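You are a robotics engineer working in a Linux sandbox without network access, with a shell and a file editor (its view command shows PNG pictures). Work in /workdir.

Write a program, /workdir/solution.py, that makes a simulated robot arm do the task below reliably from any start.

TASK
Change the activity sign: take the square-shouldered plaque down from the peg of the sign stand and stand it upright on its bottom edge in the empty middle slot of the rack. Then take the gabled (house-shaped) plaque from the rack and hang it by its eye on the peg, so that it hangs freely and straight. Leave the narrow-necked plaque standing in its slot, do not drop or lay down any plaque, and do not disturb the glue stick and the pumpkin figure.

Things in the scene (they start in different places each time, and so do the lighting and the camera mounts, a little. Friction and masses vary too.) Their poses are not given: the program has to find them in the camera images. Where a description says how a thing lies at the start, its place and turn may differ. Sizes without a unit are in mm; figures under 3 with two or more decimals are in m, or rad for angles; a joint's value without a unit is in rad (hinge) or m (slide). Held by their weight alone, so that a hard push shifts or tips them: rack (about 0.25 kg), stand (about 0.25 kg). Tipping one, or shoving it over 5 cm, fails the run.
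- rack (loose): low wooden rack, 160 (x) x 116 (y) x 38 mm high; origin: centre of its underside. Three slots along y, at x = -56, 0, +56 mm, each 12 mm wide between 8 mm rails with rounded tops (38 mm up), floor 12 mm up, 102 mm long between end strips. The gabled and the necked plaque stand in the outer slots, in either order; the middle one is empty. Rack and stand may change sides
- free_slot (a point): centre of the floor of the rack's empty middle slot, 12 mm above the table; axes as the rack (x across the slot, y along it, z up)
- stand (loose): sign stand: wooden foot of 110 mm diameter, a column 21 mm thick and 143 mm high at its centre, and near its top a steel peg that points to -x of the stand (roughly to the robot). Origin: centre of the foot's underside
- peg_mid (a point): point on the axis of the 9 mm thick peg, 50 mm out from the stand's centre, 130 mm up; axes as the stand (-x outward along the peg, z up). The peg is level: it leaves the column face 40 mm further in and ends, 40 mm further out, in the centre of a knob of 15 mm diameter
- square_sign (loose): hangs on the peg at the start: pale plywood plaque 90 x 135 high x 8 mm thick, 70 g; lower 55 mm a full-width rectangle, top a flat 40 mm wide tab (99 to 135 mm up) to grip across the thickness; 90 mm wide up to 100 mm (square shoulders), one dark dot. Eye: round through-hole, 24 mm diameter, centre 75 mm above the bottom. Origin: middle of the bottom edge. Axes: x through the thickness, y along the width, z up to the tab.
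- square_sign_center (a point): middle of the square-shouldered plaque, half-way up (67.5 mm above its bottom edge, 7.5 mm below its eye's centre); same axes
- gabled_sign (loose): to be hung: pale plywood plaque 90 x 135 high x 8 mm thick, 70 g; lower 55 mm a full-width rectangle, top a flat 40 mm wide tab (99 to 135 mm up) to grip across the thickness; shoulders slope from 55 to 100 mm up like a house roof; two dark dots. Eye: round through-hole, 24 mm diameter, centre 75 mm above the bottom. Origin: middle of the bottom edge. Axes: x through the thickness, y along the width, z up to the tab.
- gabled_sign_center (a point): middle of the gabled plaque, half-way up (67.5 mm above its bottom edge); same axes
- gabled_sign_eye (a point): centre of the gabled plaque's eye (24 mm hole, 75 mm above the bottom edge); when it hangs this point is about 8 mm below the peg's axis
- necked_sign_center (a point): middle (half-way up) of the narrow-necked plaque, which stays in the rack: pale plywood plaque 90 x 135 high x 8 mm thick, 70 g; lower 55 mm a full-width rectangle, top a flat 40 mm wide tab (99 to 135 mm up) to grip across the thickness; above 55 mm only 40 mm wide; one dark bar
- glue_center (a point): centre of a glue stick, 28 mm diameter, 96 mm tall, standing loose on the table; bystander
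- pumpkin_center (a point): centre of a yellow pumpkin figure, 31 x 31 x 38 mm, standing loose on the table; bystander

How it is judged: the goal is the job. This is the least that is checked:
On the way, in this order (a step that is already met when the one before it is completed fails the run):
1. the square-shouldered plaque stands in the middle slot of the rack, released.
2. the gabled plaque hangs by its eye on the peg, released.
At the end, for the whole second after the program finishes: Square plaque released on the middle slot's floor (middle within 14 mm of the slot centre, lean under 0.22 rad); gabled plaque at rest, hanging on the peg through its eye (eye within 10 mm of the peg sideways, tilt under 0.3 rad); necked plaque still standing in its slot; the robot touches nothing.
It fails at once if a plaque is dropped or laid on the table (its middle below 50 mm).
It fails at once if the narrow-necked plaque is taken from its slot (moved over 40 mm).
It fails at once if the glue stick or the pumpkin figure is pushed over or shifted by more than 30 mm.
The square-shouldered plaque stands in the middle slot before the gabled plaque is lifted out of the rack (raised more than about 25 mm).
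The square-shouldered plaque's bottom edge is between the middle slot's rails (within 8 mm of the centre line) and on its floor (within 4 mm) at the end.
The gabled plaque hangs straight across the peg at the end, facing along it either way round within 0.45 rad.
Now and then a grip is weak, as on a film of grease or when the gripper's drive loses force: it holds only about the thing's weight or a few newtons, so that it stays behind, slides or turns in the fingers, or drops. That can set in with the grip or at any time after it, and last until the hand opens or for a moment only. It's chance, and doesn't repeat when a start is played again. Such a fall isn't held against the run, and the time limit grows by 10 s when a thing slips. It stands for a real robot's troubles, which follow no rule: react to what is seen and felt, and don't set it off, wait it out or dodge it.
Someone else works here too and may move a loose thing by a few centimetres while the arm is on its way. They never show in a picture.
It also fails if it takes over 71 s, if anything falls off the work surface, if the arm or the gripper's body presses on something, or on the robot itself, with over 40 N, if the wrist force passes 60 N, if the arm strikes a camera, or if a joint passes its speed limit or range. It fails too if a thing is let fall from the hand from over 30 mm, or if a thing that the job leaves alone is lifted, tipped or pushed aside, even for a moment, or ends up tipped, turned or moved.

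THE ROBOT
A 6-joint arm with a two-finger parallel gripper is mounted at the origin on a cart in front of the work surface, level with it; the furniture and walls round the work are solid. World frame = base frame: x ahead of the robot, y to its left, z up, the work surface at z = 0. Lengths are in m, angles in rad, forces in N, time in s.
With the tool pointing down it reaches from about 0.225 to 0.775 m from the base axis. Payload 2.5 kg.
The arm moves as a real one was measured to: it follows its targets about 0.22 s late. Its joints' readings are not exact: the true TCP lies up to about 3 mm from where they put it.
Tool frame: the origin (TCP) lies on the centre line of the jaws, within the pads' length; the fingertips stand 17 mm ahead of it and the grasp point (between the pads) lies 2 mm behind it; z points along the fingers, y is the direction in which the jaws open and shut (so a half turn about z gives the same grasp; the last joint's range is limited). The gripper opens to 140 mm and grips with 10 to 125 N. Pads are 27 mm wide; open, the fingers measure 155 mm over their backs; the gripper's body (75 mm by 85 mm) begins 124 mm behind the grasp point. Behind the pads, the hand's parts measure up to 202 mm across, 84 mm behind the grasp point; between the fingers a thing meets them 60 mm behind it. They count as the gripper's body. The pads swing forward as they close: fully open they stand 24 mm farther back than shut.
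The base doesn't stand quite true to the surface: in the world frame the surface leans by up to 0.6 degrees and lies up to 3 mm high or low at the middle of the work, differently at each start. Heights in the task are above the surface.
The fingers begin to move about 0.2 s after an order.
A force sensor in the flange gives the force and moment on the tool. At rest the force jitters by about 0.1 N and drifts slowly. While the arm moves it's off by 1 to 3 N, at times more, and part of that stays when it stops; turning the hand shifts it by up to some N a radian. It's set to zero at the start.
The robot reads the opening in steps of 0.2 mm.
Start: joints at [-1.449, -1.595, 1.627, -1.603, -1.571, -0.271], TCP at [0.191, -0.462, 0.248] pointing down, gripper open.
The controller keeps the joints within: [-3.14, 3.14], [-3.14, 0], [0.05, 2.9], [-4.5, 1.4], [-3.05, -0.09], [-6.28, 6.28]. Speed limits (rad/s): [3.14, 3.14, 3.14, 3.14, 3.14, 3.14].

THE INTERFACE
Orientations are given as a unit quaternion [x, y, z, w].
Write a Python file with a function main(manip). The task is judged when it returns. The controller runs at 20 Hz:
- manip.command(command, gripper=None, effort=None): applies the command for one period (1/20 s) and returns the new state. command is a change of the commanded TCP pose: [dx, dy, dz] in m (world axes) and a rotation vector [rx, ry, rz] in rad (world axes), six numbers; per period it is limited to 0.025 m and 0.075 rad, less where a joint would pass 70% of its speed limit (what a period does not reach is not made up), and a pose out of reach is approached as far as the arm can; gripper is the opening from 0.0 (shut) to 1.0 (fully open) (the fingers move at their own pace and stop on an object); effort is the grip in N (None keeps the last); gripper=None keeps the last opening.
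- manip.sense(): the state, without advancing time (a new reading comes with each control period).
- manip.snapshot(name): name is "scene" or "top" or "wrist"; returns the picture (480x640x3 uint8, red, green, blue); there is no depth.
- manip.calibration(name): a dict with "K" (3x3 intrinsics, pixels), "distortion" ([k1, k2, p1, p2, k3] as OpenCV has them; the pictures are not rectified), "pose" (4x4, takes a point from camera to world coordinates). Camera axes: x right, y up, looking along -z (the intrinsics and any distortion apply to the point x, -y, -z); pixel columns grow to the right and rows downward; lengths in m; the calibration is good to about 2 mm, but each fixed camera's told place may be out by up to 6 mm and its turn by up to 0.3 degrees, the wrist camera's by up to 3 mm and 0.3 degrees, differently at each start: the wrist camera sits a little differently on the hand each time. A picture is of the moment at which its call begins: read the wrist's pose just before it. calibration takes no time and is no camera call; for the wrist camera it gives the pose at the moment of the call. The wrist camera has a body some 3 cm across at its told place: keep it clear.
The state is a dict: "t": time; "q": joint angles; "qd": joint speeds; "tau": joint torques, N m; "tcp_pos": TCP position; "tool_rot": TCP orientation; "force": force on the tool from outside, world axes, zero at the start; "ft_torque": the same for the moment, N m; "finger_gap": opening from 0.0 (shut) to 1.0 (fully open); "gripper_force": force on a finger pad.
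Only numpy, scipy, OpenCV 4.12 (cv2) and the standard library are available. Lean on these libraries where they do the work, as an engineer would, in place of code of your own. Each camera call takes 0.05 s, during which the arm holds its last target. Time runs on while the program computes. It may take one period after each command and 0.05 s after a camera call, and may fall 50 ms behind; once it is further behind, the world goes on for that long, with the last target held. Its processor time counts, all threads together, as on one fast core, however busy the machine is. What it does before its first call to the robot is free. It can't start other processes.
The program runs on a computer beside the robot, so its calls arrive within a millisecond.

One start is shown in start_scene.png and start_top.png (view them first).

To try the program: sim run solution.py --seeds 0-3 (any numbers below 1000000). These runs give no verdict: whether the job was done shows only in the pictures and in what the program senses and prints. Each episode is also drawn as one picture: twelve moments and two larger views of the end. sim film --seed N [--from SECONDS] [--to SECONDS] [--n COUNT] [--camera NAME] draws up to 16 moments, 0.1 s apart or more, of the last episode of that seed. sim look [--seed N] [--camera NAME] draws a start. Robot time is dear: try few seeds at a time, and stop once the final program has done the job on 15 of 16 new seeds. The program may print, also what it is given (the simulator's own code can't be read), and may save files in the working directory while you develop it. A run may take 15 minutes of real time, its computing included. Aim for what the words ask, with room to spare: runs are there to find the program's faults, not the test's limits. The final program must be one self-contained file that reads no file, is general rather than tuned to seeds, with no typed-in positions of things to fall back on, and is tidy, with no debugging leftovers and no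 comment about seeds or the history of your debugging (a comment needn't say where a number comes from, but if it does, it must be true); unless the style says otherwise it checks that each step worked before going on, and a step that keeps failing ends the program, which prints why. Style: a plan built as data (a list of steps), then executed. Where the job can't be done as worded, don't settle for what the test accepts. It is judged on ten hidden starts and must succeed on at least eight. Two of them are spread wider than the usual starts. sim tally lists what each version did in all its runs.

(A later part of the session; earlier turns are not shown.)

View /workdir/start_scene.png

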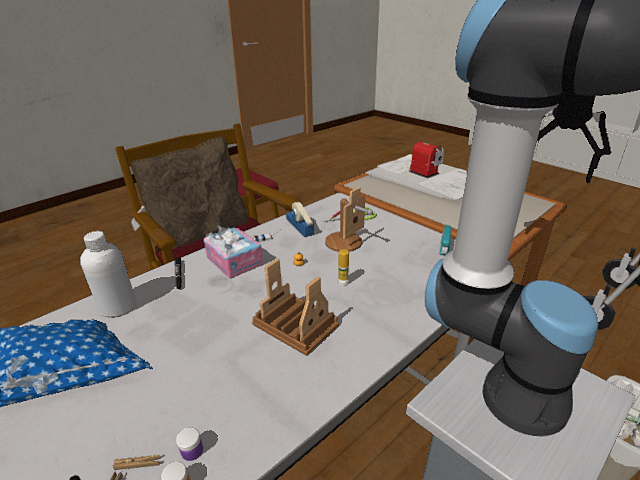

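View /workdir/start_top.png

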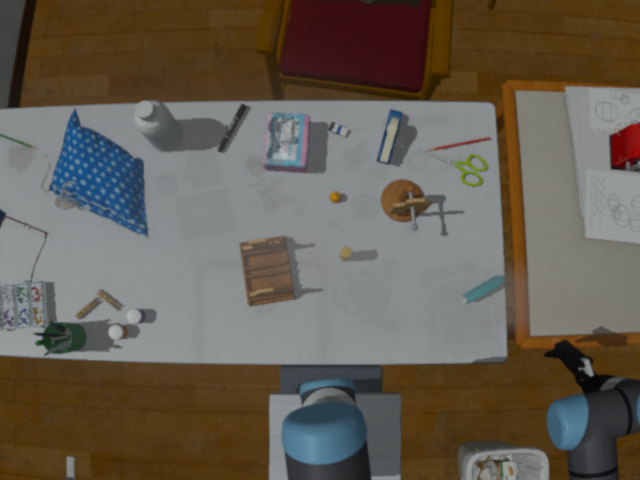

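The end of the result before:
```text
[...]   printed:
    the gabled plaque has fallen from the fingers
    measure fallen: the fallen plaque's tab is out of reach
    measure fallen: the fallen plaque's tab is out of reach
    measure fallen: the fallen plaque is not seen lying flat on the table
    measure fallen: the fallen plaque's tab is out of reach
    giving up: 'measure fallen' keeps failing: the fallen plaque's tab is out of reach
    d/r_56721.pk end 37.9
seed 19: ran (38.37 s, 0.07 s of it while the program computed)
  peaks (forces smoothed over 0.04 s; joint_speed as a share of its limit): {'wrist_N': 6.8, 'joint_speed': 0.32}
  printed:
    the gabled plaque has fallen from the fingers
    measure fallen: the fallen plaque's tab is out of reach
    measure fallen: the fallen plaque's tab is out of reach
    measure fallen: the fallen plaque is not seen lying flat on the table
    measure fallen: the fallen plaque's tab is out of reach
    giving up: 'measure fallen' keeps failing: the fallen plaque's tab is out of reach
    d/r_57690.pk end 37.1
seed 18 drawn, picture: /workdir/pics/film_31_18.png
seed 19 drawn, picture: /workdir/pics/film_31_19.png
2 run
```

```bash
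cd /workdir; grep lying d/r_56721.txt d/r_57690.txt | cut -c1-130; python3 -c "
import cv2,numpy as np
cv2.imwrite('m.png',np.vstack([cv2.imread(f'pics/{f}.png')[675:] for f in('film_29_17','film_31_18','film_31_19')]))"
```

View /workdir/m.png

```text
d/r_56721.txt:lying [ 0.5722  0.1759  0.     -0.     -0.     -2.1832] 0.7089
d/r_56721.txt:lying [ 0.0001  0.0002  0.0013  0.0278  0.0014 -0.0007] 0.9889
d/r_56721.txt:lying [ 0.572   0.1765  0.     -0.     -0.     -2.1832] 0.8406
d/r_56721.txt:lying [ 0.0004  0.0008  0.001   0.0268 -0.0116  0.0059] 0.9857
d/r_56721.txt:lying [ 0.5479  0.1676  0.     -0.     -0.     -1.5832] 0.3053
d/r_56721.txt:!! measure fallen: the fallen plaque is not seen lying flat on the table
d/r_56721.txt:lying [ 0.5719  0.1766  0.     -0.     -0.     -2.1832] 0.84
d/r_56721.txt:lying [-0.0002  0.0009  0.0009  0.0276  0.0245 -0.0002] 0.9924
d/r_57690.txt:lying [ 0.5556  0.1762  0.     -0.     -0.     -2.0832] 0.6544
d/r_57690.txt:lying [ 0.0088 -0.0008  0.0024 -0.0239 -0.0172  0.0882] 0.9012
d/r_57690.txt:lying [ 0.5578  0.1777  0.     -0.     -0.     -2.0832] 0.8459
d/r_57690.txt:lying [ 0.007  -0.0017 -0.0007 -0.0221 -0.0064  0.1145] 0.903
d/r_57690.txt:lying [0.5637 0.1439 0.     0.     0.     2.6   ] 0.3252
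d/r_57690.txt:!! measure fallen: the fallen plaque is not seen lying flat on the table
d/r_57690.txt:lying [ 0.5577  0.1769  0.     -0.     -0.     -2.0832] 0.8878
d/r_57690.txt:lying [ 0.0067 -0.0022  0.0004 -0.0226  0.0143  0.075 ] 0.9212
```

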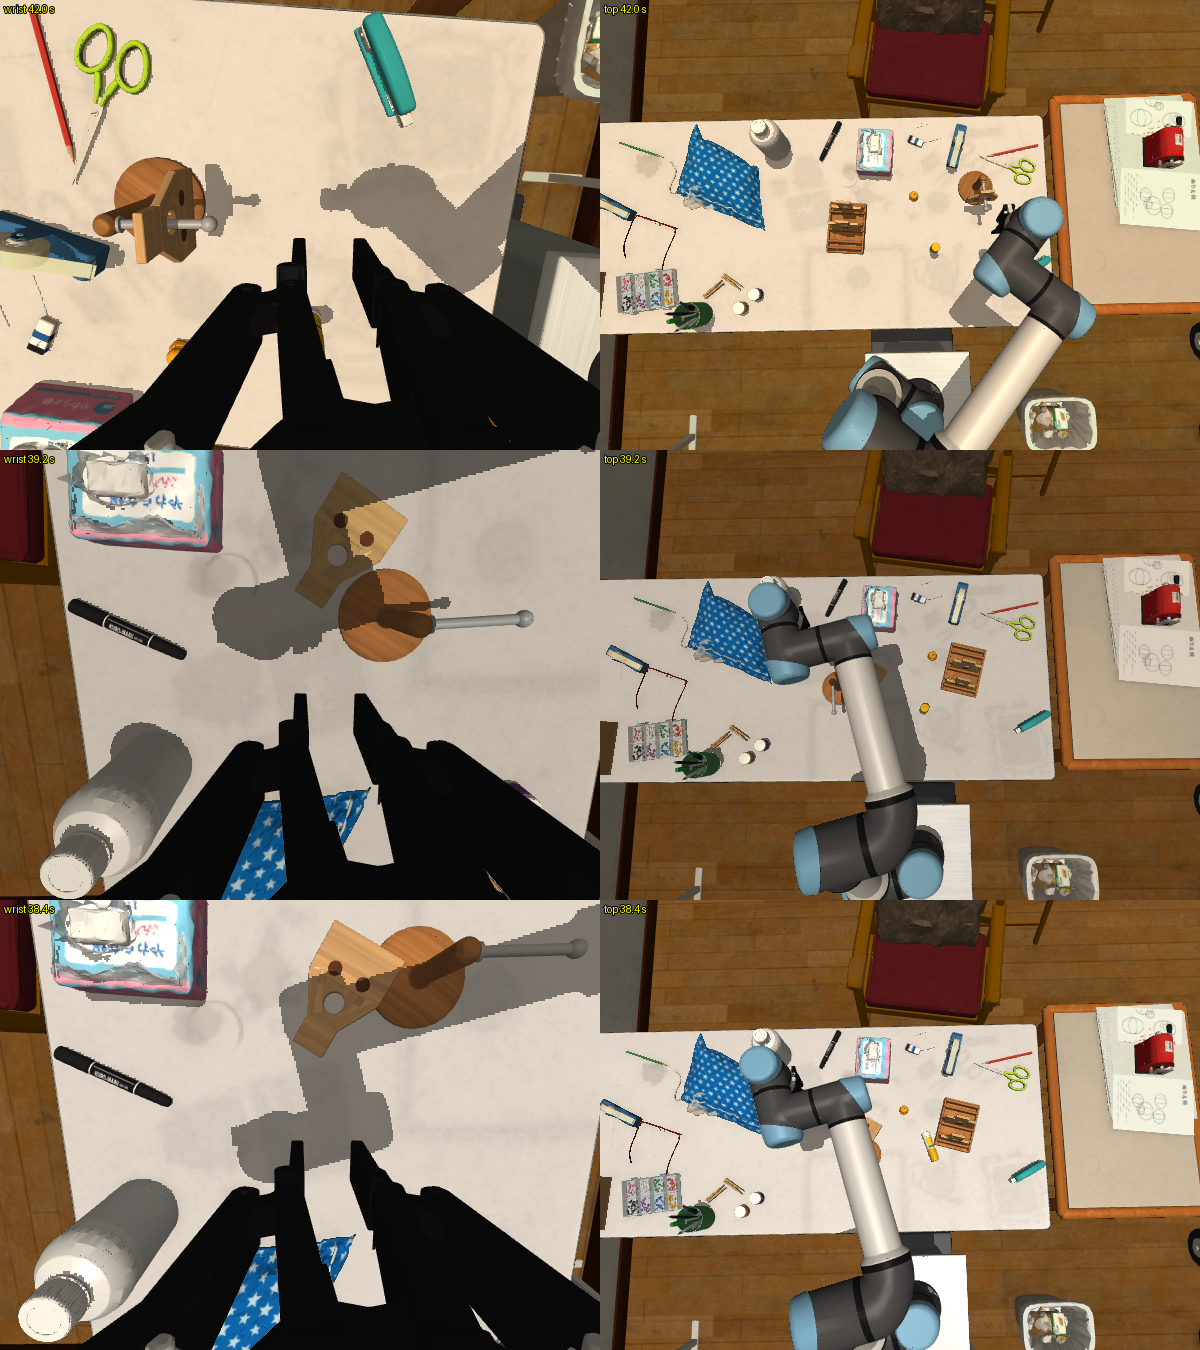

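```bash
cd /workdir; cat solution.py | sed -n '1,330p'; awk 'length>100{print FILENAME": "FNR": "length}' solution.py; python3 -m pyflakes solution.py
```

```bash
cd /workdir; sed -n '331,800p' solution.py
```

```text
"""Change the activity sign: square plaque from peg to rack, gabled plaque from rack to peg.

Things are found coarsely by colour, then their known shapes are fitted to the edges in wrist
pictures. The job is the list PLAN at the end of this file; main() executes it step by step.
Poses are 4x4 matrices, lengths are in metres unless said otherwise.
"""
from collections import Counter, namedtuple
from contextlib import suppress
from copy import copy
from itertools import product

import cv2
import numpy as np
from scipy.spatial.transform import Rotation

cv2.setNumThreads(1)

# ---------------------------------------------------------------- poses


def pose(x=0.0, y=0.0, z=0.0, rx=0.0, ry=0.0, rz=0.0):
    """Pose from a position and a rotation vector."""
    T = np.eye(4)
    T[:3, :3] = cv2.Rodrigues(np.array([rx, ry, rz], float))[0]
    T[:3, 3] = x, y, z
    return T


def vector(T):
    """Inverse of pose()."""
    return np.r_[T[:3, 3], Rotation.from_matrix(T[:3, :3]).as_rotvec()]


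def between(A, B):
    """Pose B in the frame of A, as a six-vector."""
    return vector(inv(A) @ B)


def apply(T, points):
    return points @ T[:3, :3].T + T[:3, 3]


def heading(T):
    return np.arctan2(T[1, 0], T[0, 0])


def level(T):
    """The same place and heading, without lean."""
    return pose(*T[:3, 3], rz=heading(T))


inv = np.linalg.inv
norm = np.linalg.norm

# ---------------------------------------------------------------- shapes

# What a pixel shows. Table and steel are both GREY; DIM is plywood or wood, too dull to tell.
GREY, PLY, WOOD, BLACK, OTHER, DIM = range(6)

PEG_Z, PEG_MID, KNOB_X = 0.130, 0.050, 0.090
EYE_Z, EYE_PLAY = 0.075, 0.0075
SLOT_PITCH, SLOT_FLOOR, RAIL_TOP = 0.056, 0.012, 0.038


def box(xs, ys, zs):
    return np.array(list(product(xs, ys, zs))) / 1000


def ring(radius, z, count=32):
    a = np.linspace(0, 2 * np.pi, count, endpoint=False)
    return np.c_[radius * np.cos(a), radius * np.sin(a), np.full(count, z)] / 1000


def ball(radius):
    return np.vstack([ring(radius * np.cos(a), radius * np.sin(a), 16)
                      for a in np.linspace(-1.4, 1.4, 9)])


def slab(*rows):
    """Convex piece of a plaque from (half width, height) rows, in mm."""
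    return np.vstack([box((-3.75, 3.75), (-w, w), (z,)) for w, z in rows])


# A shape is a list of (material, corners of a convex part).
TAB = slab((19.6, 54), (19.6, 134.4))
SQUARE = [(PLY, slab((44.6, 0.6), (44.6, 99.4))), (PLY, TAB)]
GABLED = [(PLY, slab((44.6, 0.6), (44.6, 55), (21.5, 99.5))), (PLY, TAB)]
NECKED = [(PLY, slab((44.6, 0.6), (44.6, 54.4))), (PLY, TAB)]
RACK = [(WOOD, box((-79.4, 79.4), (-57.4, 57.4), (0.5, 11.6)))]
RACK += [(WOOD, box((-76, 76), (51 * s, 57 * s), (12, 24))) for s in (-1, 1)]
RACK += [(WOOD, np.vstack([box((x - 4, x + 4), (-51, 51), (12, 34)),
                           box((x - 2, x + 2), (-51, 51), (37.6,))]))
         for x in (-66, -46, -10, 10, 46, 66)]
STAND = [(WOOD, np.vstack([ring(54.6, 0.5), ring(54.6, 7)])),
         (WOOD, np.vstack([ring(10.3, 7), ring(10.3, 136), ring(8.5, 140), ring(5, 142)])),
         (GREY, np.vstack([ring(4.5, -16, 16), ring(4.5, -90, 16)])[:, ::-1] + [0, 0, PEG_Z]),
         (GREY, ball(7.5) + [-KNOB_X, 0, PEG_Z])]
FOOT, BOARD = STAND[:1], RACK[:1]


def pads(gap):
    """The two fingertips in the tool frame, for small openings."""
    return [(BLACK, box((-13.5, 13.5), (s * gap * 500, s * (gap * 500 + 7.5)), (-20, 17)))
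            for s in (-1, 1)]


def beyond_tab(gap):
    """The strip of pad seen just beyond a held plaque's top edge; it shows how deep the tab sits."""
    face = min(gap * 500, 3.75)
    return [(BLACK, box((-face - 3, -face), (-12, 10), (134.4,)))]


def linkage(gap):
    """Generous hulls round the fingers behind their tips, in the tool frame."""
    g = gap * 500
    return [(BLACK, np.vstack([box((-15, 15), (s * g, s * (g + 28)), (-12,)),
                               box((-20, 20), (s * g, s * (g + 62)), (-50,)),
                               box((-22, 22), (s * g, s * (g + 62)), (-120,))]))
            for s in (-1, 1)]


# ---------------------------------------------------------------- vision


class View:
    """A picture with its camera and the material seen at each pixel."""

    def __init__(self, image, calibration, hand, mount):
        self.K, self.k1 = calibration["K"], calibration["distortion"][0]
        self.hand, self.mount = hand, mount
        self.image = image.astype(np.float32)
        some = self.image[::6, ::6].reshape(-1, 3)
        table = some[(some[:, 1] > 60) & (np.ptp(some, axis=1) < 0.25 * some[:, 1])]
        red, green, blue = cv2.split(cv2.GaussianBlur(self.image, (3, 3), 0.5) / np.median(table, axis=0))
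        tint = red - blue
        warm = ((tint > 0.15 * red) & (tint < 0.8 * red)
                & (red - green > 0) & (red - green < 0.8 * tint))
        self.label = np.full(red.shape, OTHER, np.uint8)
        self.label[(abs(tint) <= 0.15 * red) & (abs(red - green) < 0.12 * red)] = GREY
        self.label[warm] = WOOD
        self.label[red < 0.18] = BLACK
        self.light, self.warm = red, warm
        self.chroma = red - (green + blue) / 2
        self.paleness = (green + blue) / 2 - 1.25 * self.chroma  # near zero on the reddish wood

    def tell_plywood(self, centres, wary=False):
        """Labels as PLY what is paler than the wood found round the given places.

        In light and shade, the wood's paleness is one smooth function of its chroma, plus glare,
        which is a share of the blurred picture. Both are fitted; plywood lies above the fit.
        A wary fit learns from the richest colours only, for when plywood hides most of the wood.
        """
        region = np.zeros_like(self.label)
        for T in centres:
            if apply(inv(self.hand @ self.mount), T[:3, 3])[2] < -0.2:
                self.paint(region, [(WOOD, ring(90, 10))], T, lambda _: 1)
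        wooden = self.warm & (self.label != BLACK)
        use = (cv2.erode(np.uint8(wooden), np.ones((5, 5))) & region)[wooden] > 0
        use[1::2] = False
        if use.sum() < 200:
            self.label[wooden] = PLY
            return
        small = cv2.resize(self.paleness, None, fx=1 / 8, fy=1 / 8, interpolation=cv2.INTER_AREA)
        glare = cv2.resize(cv2.GaussianBlur(small, (0, 0), 4.5), None, fx=8, fy=8)[wooden]
        chroma, paleness = self.chroma[wooden], self.paleness[wooden]
        u, v = (np.clip((i - np.median(i[use])) / 100, -1, 1) for i in np.nonzero(wooden))
        terms = np.c_[glare, glare * u, glare * v, np.ones(len(u)), chroma, (chroma - 0.2) ** 2]
        stiffness = np.diag([1e-5, 1e-3, 1e-3, 1e-2, 1e-4, 1e-5])
        if wary:
            use &= chroma > np.quantile(chroma[use], 0.7)
            stiffness = np.diag([1e-5, 1e-2, 1e-2, 1, 1, 1])
        A, b = terms[use], paleness[use]
        x = np.r_[np.clip(np.quantile(b / np.maximum(A[:, 0], 0.05), 0.2), 0, 0.5), np.zeros(5)]
        for width in (0.04, 0.03, 0.03, 0.02, 0.02, 0.02):
            r = b - A @ x
            weighted = A.T * np.exp(-(r / np.where(r > 0, width, 3 * width)) ** 2) / len(b)
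            x = np.linalg.solve(weighted @ A + stiffness, weighted @ b)
        wood = terms @ x
        dull = (chroma < 0.125) & (wood > 0.1) & (paleness < wood + 0.05)
        self.label[wooden] = np.select([dull, paleness > wood + 0.27 * chroma], [DIM, PLY], WOOD)

    def finger_mask(self, gap):
        """The pixels as dark as the fingers, which glare may have brightened."""
        level = 0.25
        for pad in pads(gap):
            mask = np.zeros_like(self.label)
            self.paint(mask, [pad], self.hand, lambda _: 1)
            level = max(level, np.quantile(self.light[mask > 0], 0.3))
        return self.light < level + np.where(self.warm, 0.05, 0.12)

    def project(self, T, points):
        p = apply(inv(self.hand @ self.mount) @ T, points) * [1, -1, -1]
        u = p[:, :2] / p[:, 2:]
        u *= 1 + self.k1 * np.minimum((u * u).sum(1, keepdims=True), 1)
        return u * self.K.diagonal()[:2] + self.K[:2, 2]

    def paint(self, canvas, shape, T, value, thickness=0):
        """Draws a shape's silhouette; value maps a part's material to a pixel value."""
        for material, corners in shape:
            hull = cv2.convexHull((self.project(T, corners) * 16).astype(np.int32))
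            cv2.fillConvexPoly(canvas, hull, value(material), shift=4)
            if thickness:
                cv2.polylines(canvas, [hull], True, value(material), thickness, shift=4)

    def without(self, shape, T):
        """A copy in which whatever lies behind the given shape counts as hidden."""
        other = copy(self)
        other.label = self.label.copy()
        self.paint(other.label, shape, T, lambda _: BLACK, thickness=3)
        return other

    def evidence(self, material):
        """+1 where the material is seen, -1 where it is not, 0 where that cannot be told."""
        table = np.float32([-1, 1, -1, 0, -0.5, 0.5] if material == PLY else [-1, 0, 1, 0, -0.5, 0.5])
        return table[self.label]


def sample(image, uv, mode=cv2.INTER_LINEAR, outside=0):
    return cv2.remap(image, uv.astype(np.float32), None, mode, borderValue=outside)


def find_footprint(view, shape, centre, reach, headings):
    """Best match of a flat shape on the table within reach of centre: (pose, score up to 1)."""
    cell, height, rim = 0.003, 0.01, 5
    n = int(max(norm(corners[:, :2], axis=1).max() for _, corners in shape) / cell) + rim + 1
    m = int(reach / cell)
    axis = np.arange(-m - n, m + n + 1) * cell
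    X, Y = np.meshgrid(axis + centre[0], axis + centre[1])
    uv = view.project(np.eye(4), np.c_[X.ravel(), Y.ravel(), np.full(X.size, height)])
    plan = sample(view.evidence(shape[0][0]), uv.reshape(*X.shape, 2))
    disc = cv2.getStructuringElement(cv2.MORPH_ELLIPSE, (2 * rim + 1, 2 * rim + 1))
    best = (None, -np.inf)
    for a in headings:
        inner = np.zeros((2 * n + 1, 2 * n + 1), np.float32)
        for _, corners in shape:
            cells = apply(pose(rz=a), corners)[:, :2] / cell + n
            cv2.fillConvexPoly(inner, cv2.convexHull(np.int32(cells * 16)), 1, shift=4)
        outer = cv2.dilate(inner, disc) - inner
        template = (inner / inner.sum() - outer / outer.sum()) / 2
        _, score, _, (j, i) = cv2.minMaxLoc(cv2.matchTemplate(plan, template, cv2.TM_CCORR))
        if score > best[1]:
            best = (pose(X[i + n, j + n], Y[i + n, j + n], rz=a), score)
    return best


def best_overlap(view, shape, candidates):
    """The candidate pose whose silhouette covers the shape's material best: (pose, score)."""
    material = shape[0][0]
    evidence = view.evidence(material)
    canvas = np.zeros_like(view.label)
    scores = []
    for T in candidates:
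        canvas[:] = 0
        view.paint(canvas, shape, T, lambda m: int(m == material))
        x, y, w, h = cv2.boundingRect(canvas)
        window = np.s_[y:y + h, x:x + w]
        scores.append(float((evidence[window] * canvas[window]).sum()))
    best = int(np.argmax(scores))
    return candidates[best], scores[best]


def outline(view, shape, T, above):
    """Points on the silhouette: (points on the shape, outward image normals, materials)."""
    hulls = []
    for material, corners in shape:
        uv = view.project(T, corners)
        order = cv2.convexHull(uv.astype(np.float32), returnPoints=False).ravel()
        order = np.r_[order, order[0]]
        sides = np.diff(uv[order], axis=0)
        lengths = norm(sides, axis=1) + 1e-9
        hulls.append((material, corners[order], uv[order][:-1], lengths,
                      sides[:, ::-1] * [1, -1] / lengths[:, None]))
    result = []
    for hull in hulls:
        material, corners, _, lengths, normals = hull
        ends = np.r_[0, np.cumsum(lengths)]
        along = np.arange(1, ends[-1], 2.5)
        side = np.searchsorted(ends, along) - 1
        share = ((along - ends[side]) / lengths[side])[:, None]
        points = corners[side] * (1 - share) + corners[side + 1] * share
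        beyond = view.project(T, points) + 1.5 * normals[side]
        keep = points[:, 2] > above
        for other in hulls:
            if other is not hull and (other[0] == material or other[0] == GREY):
                keep &= (beyond @ other[4].T - (other[2] * other[4]).sum(1)).max(1) > 0
        result.append((points[keep], normals[side][keep], np.full(keep.sum(), material)))
    return [np.concatenate(column) for column in zip(*result)]


def find_edges(view, uv, normals, materials, window):
    """Searches along the normals. Returns offsets in pixels, found flags and visible flags."""
    steps = np.arange(-window - 3, window + 4)
    line = uv[:, None] + steps[None, :, None] * normals[:, None]
    label = sample(view.label, line, cv2.INTER_NEAREST, BLACK)
    colour = sample(view.image, line)
    own = materials[:, None]
    inside = (label == own) | ((own == WOOD) & (label == PLY)) | ((own != GREY) & (label == DIM))
    outside = np.where(own == WOOD, label == GREY, ~inside & (label != BLACK))
    light = sample(view.light, line)
    darkest, brightest = light.min(1, keepdims=True), light.max(1, keepdims=True)
    dark = (light < darkest + np.maximum(0.1, 0.3 * (brightest - darkest))) & (darkest < 0.65)
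    inside, outside = np.where(own == BLACK, dark, inside), np.where(own == BLACK, ~dark, outside)

    def at(array, k):
        return array[:, 3 + k:array.shape[1] - 3 + k]

    valid = at(inside, -1) & at(inside, -2) & at(inside, -3) & at(outside, 2) & at(outside, 3)
    contrast = norm(at(colour, 1) - at(colour, -1), axis=2)
    score = valid * (contrast + 5) / (1 + (steps[3:-3] / window) ** 2)
    rows, k = np.arange(len(uv)), score.argmax(1)
    patch = colour[rows[:, None], k[:, None] + np.arange(1, 6)]
    # This signal is zero on one of the two materials, lit or shaded: shadows do not shift the edge.
    plain = np.where(own == GREY, patch[:, 0], patch[:, -1]) + 1e-3
    signal = patch[..., 0] - patch[..., 1] * plain[:, :1] / plain[:, 1:2]
    signal = np.where(own == BLACK, patch.sum(2), signal)
    change = signal[:, :1] - signal[:, -1:]
    cover = np.clip((signal[:, 1:-1] - signal[:, -1:]) * change / (change ** 2 + 0.1), 0, 1)
    offsets = k - window - 1.5 + cover.sum(1)
    near = label[:, window:window + 7]
    visible = ((near != BLACK).all(1) & (near[:, -2:] != DIM).any(1)) | (materials == BLACK)
    return offsets, valid[rows, k] & visible, visible


Fit = namedtuple("Fit", "pose support turn")
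FINGERTIP = pose(0.0135, 0, 0.017)


def fit(views, shape, start, spread, prior=None, above=-np.inf, pivot=0.0, camera_spread=1e-6):
    """Fits a shape's pose to the edges in the views, by robust Gauss-Newton steps.

solution.py: 108: 101
solution.py: 134: 106
solution.py: 214: 102
solution.py: 614: 103
solution.py: 648: 102
solution.py: 679: 101
solution.py: 834: 103
solution.py: 841: 103
solution.py: 846: 105
solution.py: 905: 104
solution.py: 913: 101
solution.py: 917: 105
solution.py:896:9: local variable 'robot' is assigned to but never used
```

```text
    spread is the standard deviation of the pose about prior, in the shape's own axes at the
    height pivot; only points higher than above are used. With camera_spread, a turn of the
    camera about the fingertips is fitted too. support is the share of the visible outline that
    lies on an edge, in the worst view.
    """
    prior = (start if prior is None else prior) @ pose(z=pivot)
    back = pose(z=-pivot)
    stiffness = 1 / np.square(np.r_[spread, [camera_spread] * 3])

    def turn(angles):
        return FINGERTIP @ pose(0, 0, 0, *angles) @ inv(FINGERTIP)

    def seen(view, x):
        return view.hand @ turn(-x[6:]) @ inv(view.hand) @ prior @ pose(*x[:6]) @ back

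    x = np.r_[between(prior, start @ pose(z=pivot)), 0, 0, 0]
    for window in (8, 5, 3, 3):
        matches = []
        for view in views:
            points, normals, materials = outline(view, shape, seen(view, x), above)
            uv = view.project(seen(view, x), points)
            offsets, found, visible = find_edges(view, uv, normals, materials, window)
            slope = np.stack([((view.project(seen(view, x + d), points) - uv) * normals).sum(1)
                              for d in np.eye(9) * 1e-5], axis=1) / 1e-5
            matches.append((slope[found], offsets[found], max(visible.sum(), 30)))
        J, r = (np.concatenate([m[i] for m in matches]) for i in (0, 1))
        step = np.zeros(9)
        for scale in (window / 2, window / 3, window / 4, window / 5):
            weighted = J.T / (1 + ((r - J @ step) / scale) ** 2)
            step = np.linalg.solve(weighted @ J + np.diag(stiffness), weighted @ r - stiffness * x)
        x += step
    support = min((abs(r - J @ step) < 1.3).sum() / count for J, r, count in matches)
    return Fit(prior @ pose(*x[:6]) @ back, support, turn(x[6:]))


# ---------------------------------------------------------------- robot


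class Failed(Exception):
    """A step did not work."""


class Dropped(Exception):
    """The plaque has left the fingers."""


def require(condition, reason):
    if not condition:
        raise Failed(reason)


PERIOD = 0.05
FULL_GAP = 0.140
OPEN_GAP = 0.030  # room round a tab, yet narrow enough to pass between neighbouring plaques
EDGE_GAP = 0.056  # room round a tab's edges
GRIP_FORCE, FIRM_FORCE = 30.0, 45.0


class Robot:
    """Straight, smooth moves of the hand, the gripper and the wrist camera."""

    def __init__(self, manip):
        self.manip = manip
        self.state = manip.sense()
        self.target = self.hand
        self.mount = inv(self.hand) @ manip.calibration("wrist")["pose"]
        self.opening, self.effort = OPEN_GAP, GRIP_FORCE
        self.holding, self.gripped_gap = False, 0.0

    @property
    def hand(self):
        return pose(*self.state["tcp_pos"], *Rotation.from_quat(self.state["tool_rot"]).as_rotvec())

    @property
    def gap(self):
        return self.state["finger_gap"] * FULL_GAP

    def tick(self, T=None):
        """Commands the hand's pose for one period."""
        T = self.target if T is None else T
        change = np.r_[T[:3, 3] - self.target[:3, 3], vector(T @ inv(self.target))[3:]]
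        self.state = self.manip.command(change, gripper=self.opening / FULL_GAP, effort=self.effort)
        self.target = T
        if self.holding and self.gap < self.gripped_gap / 2:
            self.holding = False
            raise Dropped

    def move(self, goal, speed=0.25, guard=20.0, settle=0.0005, arc=False):
        """Moves to goal, straight or in an arc round the base, and waits until within settle.

        Backs off and fails if the force changes by more than guard.
        """
        start, rest = self.target, self.state["force"]
        way = between(start, goal)
        radii = norm(start[:2, 3]), norm(goal[:2, 3])
        bearings = np.arctan2(start[1, 3], start[0, 3]), np.arctan2(goal[1, 3], goal[0, 3])

        def path(s):
            T = start @ pose(*way * s)
            if arc:
                radius, bearing = np.interp(s, (0, 1), radii), np.interp(s, (0, 1), bearings)
                T[:2, 3] = radius * np.cos(bearing), radius * np.sin(bearing)
            return T

        distance = norm(path(0.55)[:3, 3] - path(0.45)[:3, 3]) * 10
        duration = max(distance / speed, norm(way[3:]) / 0.8, np.sqrt(distance / 0.25), 0.1)
        count = int(duration / PERIOD) + 1
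        trail = [self.hand]
        for i in range(1, count + 1 + (25 if settle else 0)):
            u = min(i / count, 1)
            self.tick(path(u * u * (3 - 2 * u)))
            trail.append(self.hand)
            if norm(self.state["force"] - rest) > guard:
                self.jump(trail[max(len(trail) - 5, 0)])
                raise Failed("the hand met something on its way")
            error = between(self.hand, goal)
            if u == 1 and norm(error[:3]) < settle and norm(error[3:]) < 6 * settle:
                return
        if settle and norm(error[:3]) > 0.003:
            self.target = self.hand
            raise Failed("the hand did not reach its target")

    def jump(self, goal):
        """Takes the target back to goal as fast as the controller accepts, and waits there."""
        for _ in range(8):
            way = between(self.target, goal)
            self.tick(self.target @ pose(*way / max(1, norm(way[:3]) / 0.02, norm(way[3:]) / 0.06)))

    def touch_down(self, depth, threshold=2.5):
        """Sinks slowly by at most depth; tells whether something carried the hand."""
        self.tick()
        rest = self.state["force"][2]
        goal = pose(z=-depth) @ self.target
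        for _ in range(int(depth / 0.0003) + 8):
            self.tick(pose(z=max(-0.0003, goal[2, 3] - self.target[2, 3])) @ self.target)
            if self.state["force"][2] - rest > threshold:
                self.tick(pose(z=self.hand[2, 3] - self.target[2, 3]) @ self.target)
                return True
        return False

    def wait(self, seconds):
        for _ in range(round(seconds / PERIOD)):
            self.tick()

    def fingers(self, opening):
        """Opens or shuts the fingers and waits until they have stopped."""
        self.holding, self.opening, self.effort = False, opening, GRIP_FORCE
        gaps = []
        while len(gaps) < 8 or (np.ptp(gaps[-3:]) > 0.0003 and len(gaps) < 40):
            self.tick()
            gaps.append(self.gap)

    def grasp(self, width):
        """Shuts the fingers on something of the given width."""
        self.fingers(0.0)
        require(abs(self.gap - width) < 0.0035, "the fingers did not close on the tab")
        self.holding, self.gripped_gap = True, self.gap

    def look(self):
        self.state = self.manip.sense()
        hand, calibration = self.hand, self.manip.calibration("wrist")
        return View(self.manip.snapshot("wrist"), calibration, hand, self.mount)

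    def look_from_top(self):
        calibration = self.manip.calibration("top")
        return View(self.manip.snapshot("top"), calibration, np.eye(4), calibration["pose"])


# ---------------------------------------------------------------- the job

# The hand points down with its jaws across a plaque, and the camera looks along the plaque.
DOWN = np.array([[0, -1, 0, 0], [-1, 0, 0, 0], [0, 0, -1, 0], [0, 0, 0, 1.0]])
GRIP_Z = 0.120  # up the plaque: the fingertips stay above the shoulders and the stand's column
GRASP = pose(z=GRIP_Z) @ DOWN
HOVER = pose(z=0.055)
# A plaque that lies on the table is gripped by the tab's edges, the hand leaning 45 degrees to the
# tab's end. With the plaque upright again, the hand leans as far to one of its faces.
LYING = pose(z=0.004, ry=-np.pi / 2) @ pose(z=-0.07)
EDGE_GRASP = pose(0.018, 0, 0.124, ry=np.pi / 4) @ pose(rx=np.pi)
CLEAR_Z = 0.175  # whatever the hand carries passes this high, above rack and stand
BEFORE_KNOB, OFF_PEG = 0.074, 0.112  # a plaque's distance from the stand's centre

# Standard deviations for fit(): x, y, z, and the turns about them.
ON_TABLE = [0.02, 0.02, 0.003, 0.005, 0.005, 0.3]
SHIFTED = [0.01, 0.01, 0.0003, 0.001, 0.001, 0.1]
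HANGING = [0.01, 0.01, 0.005, 0.05, 0.05, 0.1]
STANDING = [0.002, 0.005, 0.0003, 0.004, 0.1, 0.02]
JUST_GRIPPED = [0.001, 0.001, 0.001, 0.005, 0.01, 0.01]
SLIPPED = [0.0001, 0.004, 0.02, 0.1, 0.003, 0.001]
SLIPPED_EDGEWISE = [0.001, 0.001, 0.002, 0.02, 0.2, 0.02]
FALLEN = [0.003, 0.01, 0.01, 0.1, 0.03, 0.03]


def on_peg(out, lift=0.0):
    """Pose of a plaque in the stand's frame, out from its centre and lifted off the peg."""
    return pose(-out, 0, PEG_Z - EYE_Z - EYE_PLAY + lift)


def in_slot(slot, lift=0.0):
    """Pose of an upright plaque in the rack's frame; the slots are -1, 0 and 1."""
    return pose(slot * SLOT_PITCH, 0, SLOT_FLOOR + lift)


def shift(A, B):
    """How far a thing has moved from A to B, its turn taken at a 0.1 m lever."""
    d = between(A, B)
    return max(norm(d[:2]), abs(d[5]) * 0.1)


class Job:
    """What is known of the scene, and the actions that the plan is made of."""

    def __init__(self, robot):
        self.robot = robot
        self.attempt = 0  # how often the current step has failed before
        self.calibrated = False
        self.stand = self.rack = None  # poses in the world
        self.gabled_slot = None
        self.shape = None  # the plaque being handled
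        self.plaque = None  # its pose in the world before the grip
        self.held = None  # its pose in the tool frame after the grip
        self.edgewise = False  # whether it is held by the tab's edges
        self.slipped = False  # whether it has moved in the fingers since

    # ---- moving

    def clear_height(self):
        """TCP height for travelling."""
        return CLEAR_Z + (norm(self.held[:3, 3]) if self.robot.holding else 0.07)

    def rise(self, height):
        robot = self.robot
        if robot.target[2, 3] < height - 0.02:
            robot.move(pose(z=height - robot.target[2, 3]) @ robot.target, settle=0)

    def aside(self, step):
        """An offset that gives each new attempt at a step another point of view."""
        return step * (0, 1, -1, 0.5)[self.attempt % 4]

    def view_from_front(self, thing, back):
        """Travels to the robot's side of a thing and looks at it obliquely."""
        T = level(thing) @ pose(-back, self.aside(0.04)) @ DOWN
        T[:2, 3] *= max(1, 0.27 / norm(T[:2, 3]))
        T[2, 3] = self.clear_height()
        self.rise(T[2, 3])
        self.robot.move(T, settle=0.001, arc=True)
        return self.look()

    def carry(self, plaque, **options):
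        """Moves the held plaque to the given pose."""
        self.robot.move(plaque @ inv(self.held), **options)

    def in_hand(self):
        """Pose of the held plaque in the world."""
        return self.robot.hand @ self.held

    # ---- seeing

    def picture(self):
        view = self.robot.look()
        view.tell_plywood([self.stand, self.rack], wary=self.attempt == 2)
        return view

    def look(self):
        """A wrist picture with the hand and its load masked out; checks the grip on the way."""
        robot = self.robot
        view = self.picture()
        if robot.holding:
            self.follow_slip(view)
            view = view.without(self.shape, self.in_hand())
        return view.without(pads(robot.gap) + linkage(robot.gap), view.hand)

    def fit_held(self, view, spread):
        view = copy(view)
        view.label = np.where(view.finger_mask(self.robot.gap), np.uint8(BLACK), view.label)
        shape = self.shape if self.edgewise else self.shape + beyond_tab(self.robot.gap)
        return fit([view], shape, self.in_hand(), spread, pivot=GRIP_Z)

    def follow_slip(self, view):
        """Notices the plaque moving in the fingers, grips harder and keeps track of it."""
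        seen = self.fit_held(view, SLIPPED_EDGEWISE if self.edgewise else SLIPPED)
        eye = pose(z=EYE_Z)
        moved = between(self.in_hand() @ eye, seen.pose @ eye)
        if seen.support > 0.35 and (self.slipped or norm(moved[:3]) > 0.002 or norm(moved[3:]) > 0.03):
            if not self.slipped:
                print("the plaque has slipped in the fingers")
            self.held, self.slipped = inv(view.hand) @ seen.pose, True
            self.robot.effort = FIRM_FORCE

    def spot_stand(self, view):
        """The foot's rough place, wherever near its last place it is now."""
        T, score = find_footprint(view, FOOT, self.stand[:2, 3], 0.1, [0])
        require(score > 0.2, "the stand is not in view")
        return pose(*T[:2, 3], self.stand[2, 3])

    def spot_rack(self, view):
        """The rack's pose, wherever near its last place it is now."""
        T, score = find_footprint(view, BOARD, self.rack[:2, 3], 0.1,
                                  heading(self.rack) + np.arange(-0.4, 0.41, 0.05))
        require(score > 0.2, "the rack is not in view")
        start = self.rack @ level(inv(self.rack) @ pose(*T[:2, 3], self.rack[2, 3], rz=heading(T)))
        rack = fit([view], RACK, start, SHIFTED if self.gabled_slot else ON_TABLE)
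        require(rack.support > 0.35, "the rack's outline is not seen")
        return rack.pose

    @staticmethod
    def confirm(view, shape, T, tolerance, name, above=-np.inf):
        """The refined pose of a thing that must still be where it was."""
        seen = fit([view], shape, T, SHIFTED, above=above)
        require(seen.support > 0.4 and shift(T, seen.pose) < tolerance, f"the {name} has moved")
        return seen.pose

    def find_hanging(self, view, shape):
        """The hanging plaque's pose from one oblique picture; updates the stand's."""
        foot = self.spot_stand(view)
        self.stand = foot @ pose(rz=heading(self.stand))
        candidates = [foot @ pose(rz=a) @ on_peg(out)
                      for a in np.arange(-0.91, 0.92, 0.07) for out in np.arange(0.018, 0.085, 0.006)]
        results = []
        for wary in (False, True):
            view.tell_plywood([foot], wary)
            seen = fit([view], shape, best_overlap(view, shape, candidates)[0], HANGING)
            results.append((seen, view.label.copy()))
        plaque, view.label = max(results, key=lambda result: result[0].support)
        require(plaque.support > 0.55, "the plaque is not seen on the peg")
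        self.stand = fit([view], STAND, foot @ pose(rz=heading(plaque.pose)), ON_TABLE).pose
        return plaque.pose

    def match_standing(self, view, shape, slot):
        """Rough pose of a plaque in a slot, and how well it matches the picture."""
        return best_overlap(view, shape, [self.rack @ in_slot(slot) @ pose(y=y, ry=lean)
                                          for y in (0, -0.004, 0.004)
                                          for lean in np.arange(-0.18, 0.19, 0.03)])

    def calibrate_on_fingertips(self):
        """Corrects the wrist camera's told place by where it sees the fingertips."""
        robot = self.robot
        view = robot.look()
        tips = fit([view], pads(robot.gap), view.hand, [0.003] * 3 + [1e-6] * 3, above=-0.008)
        require(tips.support > 0.5, "the fingertips are not seen where they should be")
        robot.mount = inv(tips.pose) @ view.hand @ robot.mount

    # ---- actions

    def find_things(self):
        view = self.robot.look_from_top()
        ahead, reach = (0.55, 0.0), 0.45  # all that the arm can reach in front of it
        self.stand, stand_score = find_footprint(view, FOOT, ahead, reach, [0])
        self.rack, rack_score = find_footprint(view, BOARD, ahead, reach, np.arange(-0.9, 0.91, 0.1))
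        require(min(stand_score, rack_score) > 0.55, "the rack or the stand is not on the table")

    def measure_hanging(self, shape):
        """Measures plaque and stand from the front and from above, and stays over the tab."""
        robot, self.shape = self.robot, shape
        front = self.view_from_front(self.stand, 0.19)
        if not self.calibrated:
            self.calibrate_on_fingertips()
            front = self.look()
        plaque = self.find_hanging(front, shape)
        robot.move(level(plaque) @ HOVER @ GRASP, settle=0.001)
        above = self.look()
        self.confirm(above, shape, plaque, 0.005, "plaque")
        both = fit([front, above], shape, plaque, HANGING,
                   camera_spread=1e-6 if self.calibrated else 0.005)
        require(both.support > 0.55, "the two pictures of the plaque disagree")
        robot.mount = front.mount = above.mount = both.turn @ robot.mount
        self.calibrated, self.plaque = True, both.pose
        stand = fit([front, above], STAND, self.stand, ON_TABLE).pose
        eye = between(stand @ on_peg(0), self.plaque)
        require(abs(eye[2]) < 0.005, "the plaque does not hang on the peg")
        self.stand = stand @ pose(z=eye[2])  # the hanging plaque shows the peg's height best

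    def measure_standing(self, shape, slot):
        """Measures the rack and a plaque in it from above, and stays over the tab."""
        robot, self.shape = self.robot, shape
        for _ in range(3):
            over = level(self.rack @ in_slot(slot)) @ pose(self.aside(0.02))
            robot.move(over @ HOVER @ GRASP, settle=0.001)
            view, before = self.look(), self.rack
            self.rack = self.spot_rack(view)
            if shift(before, self.rack) < 0.01:
                break
        seen = fit([view], shape, self.match_standing(view, shape, slot)[0], STANDING, above=0.03)
        offset = between(self.rack @ in_slot(slot), seen.pose)
        require(seen.support > 0.55 and abs(offset[0]) < 0.006 and abs(offset[1]) < 0.01
                and abs(offset[4]) < 0.22, "the plaque is not seen standing in its slot")
        self.plaque = seen.pose

    def measure_gabled(self):
        self.measure_standing(GABLED, self.gabled_slot)

    def grip(self):
        robot = self.robot
        over = self.plaque @ HOVER @ GRASP
        if norm(between(robot.target, over)[:2]) > 0.005:
            robot.move(over, settle=0.002)
        robot.move(self.plaque @ GRASP, speed=0.1, guard=6)
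        self.confirm(self.look(), self.shape, self.plaque, 0.003, "plaque", above=0.03)
        self.close_on_tab(0.008, JUST_GRIPPED)

    def close_on_tab(self, width, spread):
        robot = self.robot
        self.held = inv(robot.hand) @ self.plaque
        self.slipped = False
        robot.grasp(width)
        view = self.picture()
        seen = self.fit_held(view, spread)
        require(seen.support > 0.35, "the plaque is not seen in the fingers")
        self.held = inv(view.hand) @ seen.pose

    def check_lifted(self):
        self.look()
        require(not self.slipped and self.robot.state["gripper_force"] > GRIP_FORCE / 4,
                "the grip does not hold")

    def draw_to_knob(self):
        """Lifts the eye clear of the peg and draws the plaque out as far as the knob."""
        robot = self.robot
        robot.move(pose(z=EYE_PLAY) @ robot.target, guard=6, settle=0.001)
        self.check_lifted()
        self.slide_along_peg(BEFORE_KNOB, settle=0.002)
        self.check_lifted()

    def slide_along_peg(self, out, settle):
        now = -between(self.stand, self.robot.target @ self.held)[0]
        self.robot.move(pose(*self.stand[:3, 0] * (now - out)) @ self.robot.target,
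                        speed=0.08, guard=5, settle=settle)

    def pass_knob(self):
        self.slide_along_peg(OFF_PEG, settle=0.002)
        view = self.look()
        if self.slipped:  # a sunken eye may have caught the knob and dragged the stand
            self.confirm(view, STAND, self.stand, 0.004, "stand")

    def hang_back(self):
        self.slide_along_peg(BEFORE_KNOB, settle=0.002)
        self.set_down()

    def measure_rack(self):
        """Measures the rack from the front and from above, and tells its two plaques apart."""
        front = self.view_from_front(self.rack, 0.15)
        self.rack = self.spot_rack(front)
        lead = sum(slot * (self.match_standing(front, GABLED, slot)[1]
                           - self.match_standing(front, NECKED, slot)[1]) for slot in (-1, 1))
        require(self.gabled_slot or abs(lead) > 60, "the two plaques cannot be told apart")
        self.robot.move(level(self.rack) @ pose(z=self.clear_height() - 0.015) @ DOWN, settle=0.001)
        above = self.look()
        self.confirm(above, RACK, self.rack, 0.005, "rack")
        self.rack = fit([front, above], RACK, self.rack, ON_TABLE).pose
        self.gabled_slot = self.gabled_slot or int(np.sign(lead))

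    def home_slot(self):
        return self.gabled_slot if self.shape is GABLED else 0

    def seat(self):
        """Lowers the held plaque into its slot until the floor is felt."""
        def place(lift):
            return self.rack @ in_slot(self.home_slot(), lift) @ self.facing()

        self.carry(place(0.036), speed=0.15, guard=6, settle=0.001)
        self.rack = self.confirm(self.look(), RACK, self.rack, 0.005, "rack")
        self.carry(place(0.030), guard=6, settle=0.001)
        self.carry(place(0.018), speed=0.015, guard=6, settle=0)  # past the rail tops
        height = self.set_on(place(0), "the slot's floor")
        if not (self.slipped or self.edgewise):
            self.rack = self.rack @ pose(z=height)

    def facing(self):
        """The half turn, if any, that keeps a hand holding a plaque edgewise within reach."""
        far = norm((self.rack @ in_slot(self.home_slot()))[:2, 3]) > 0.5
```

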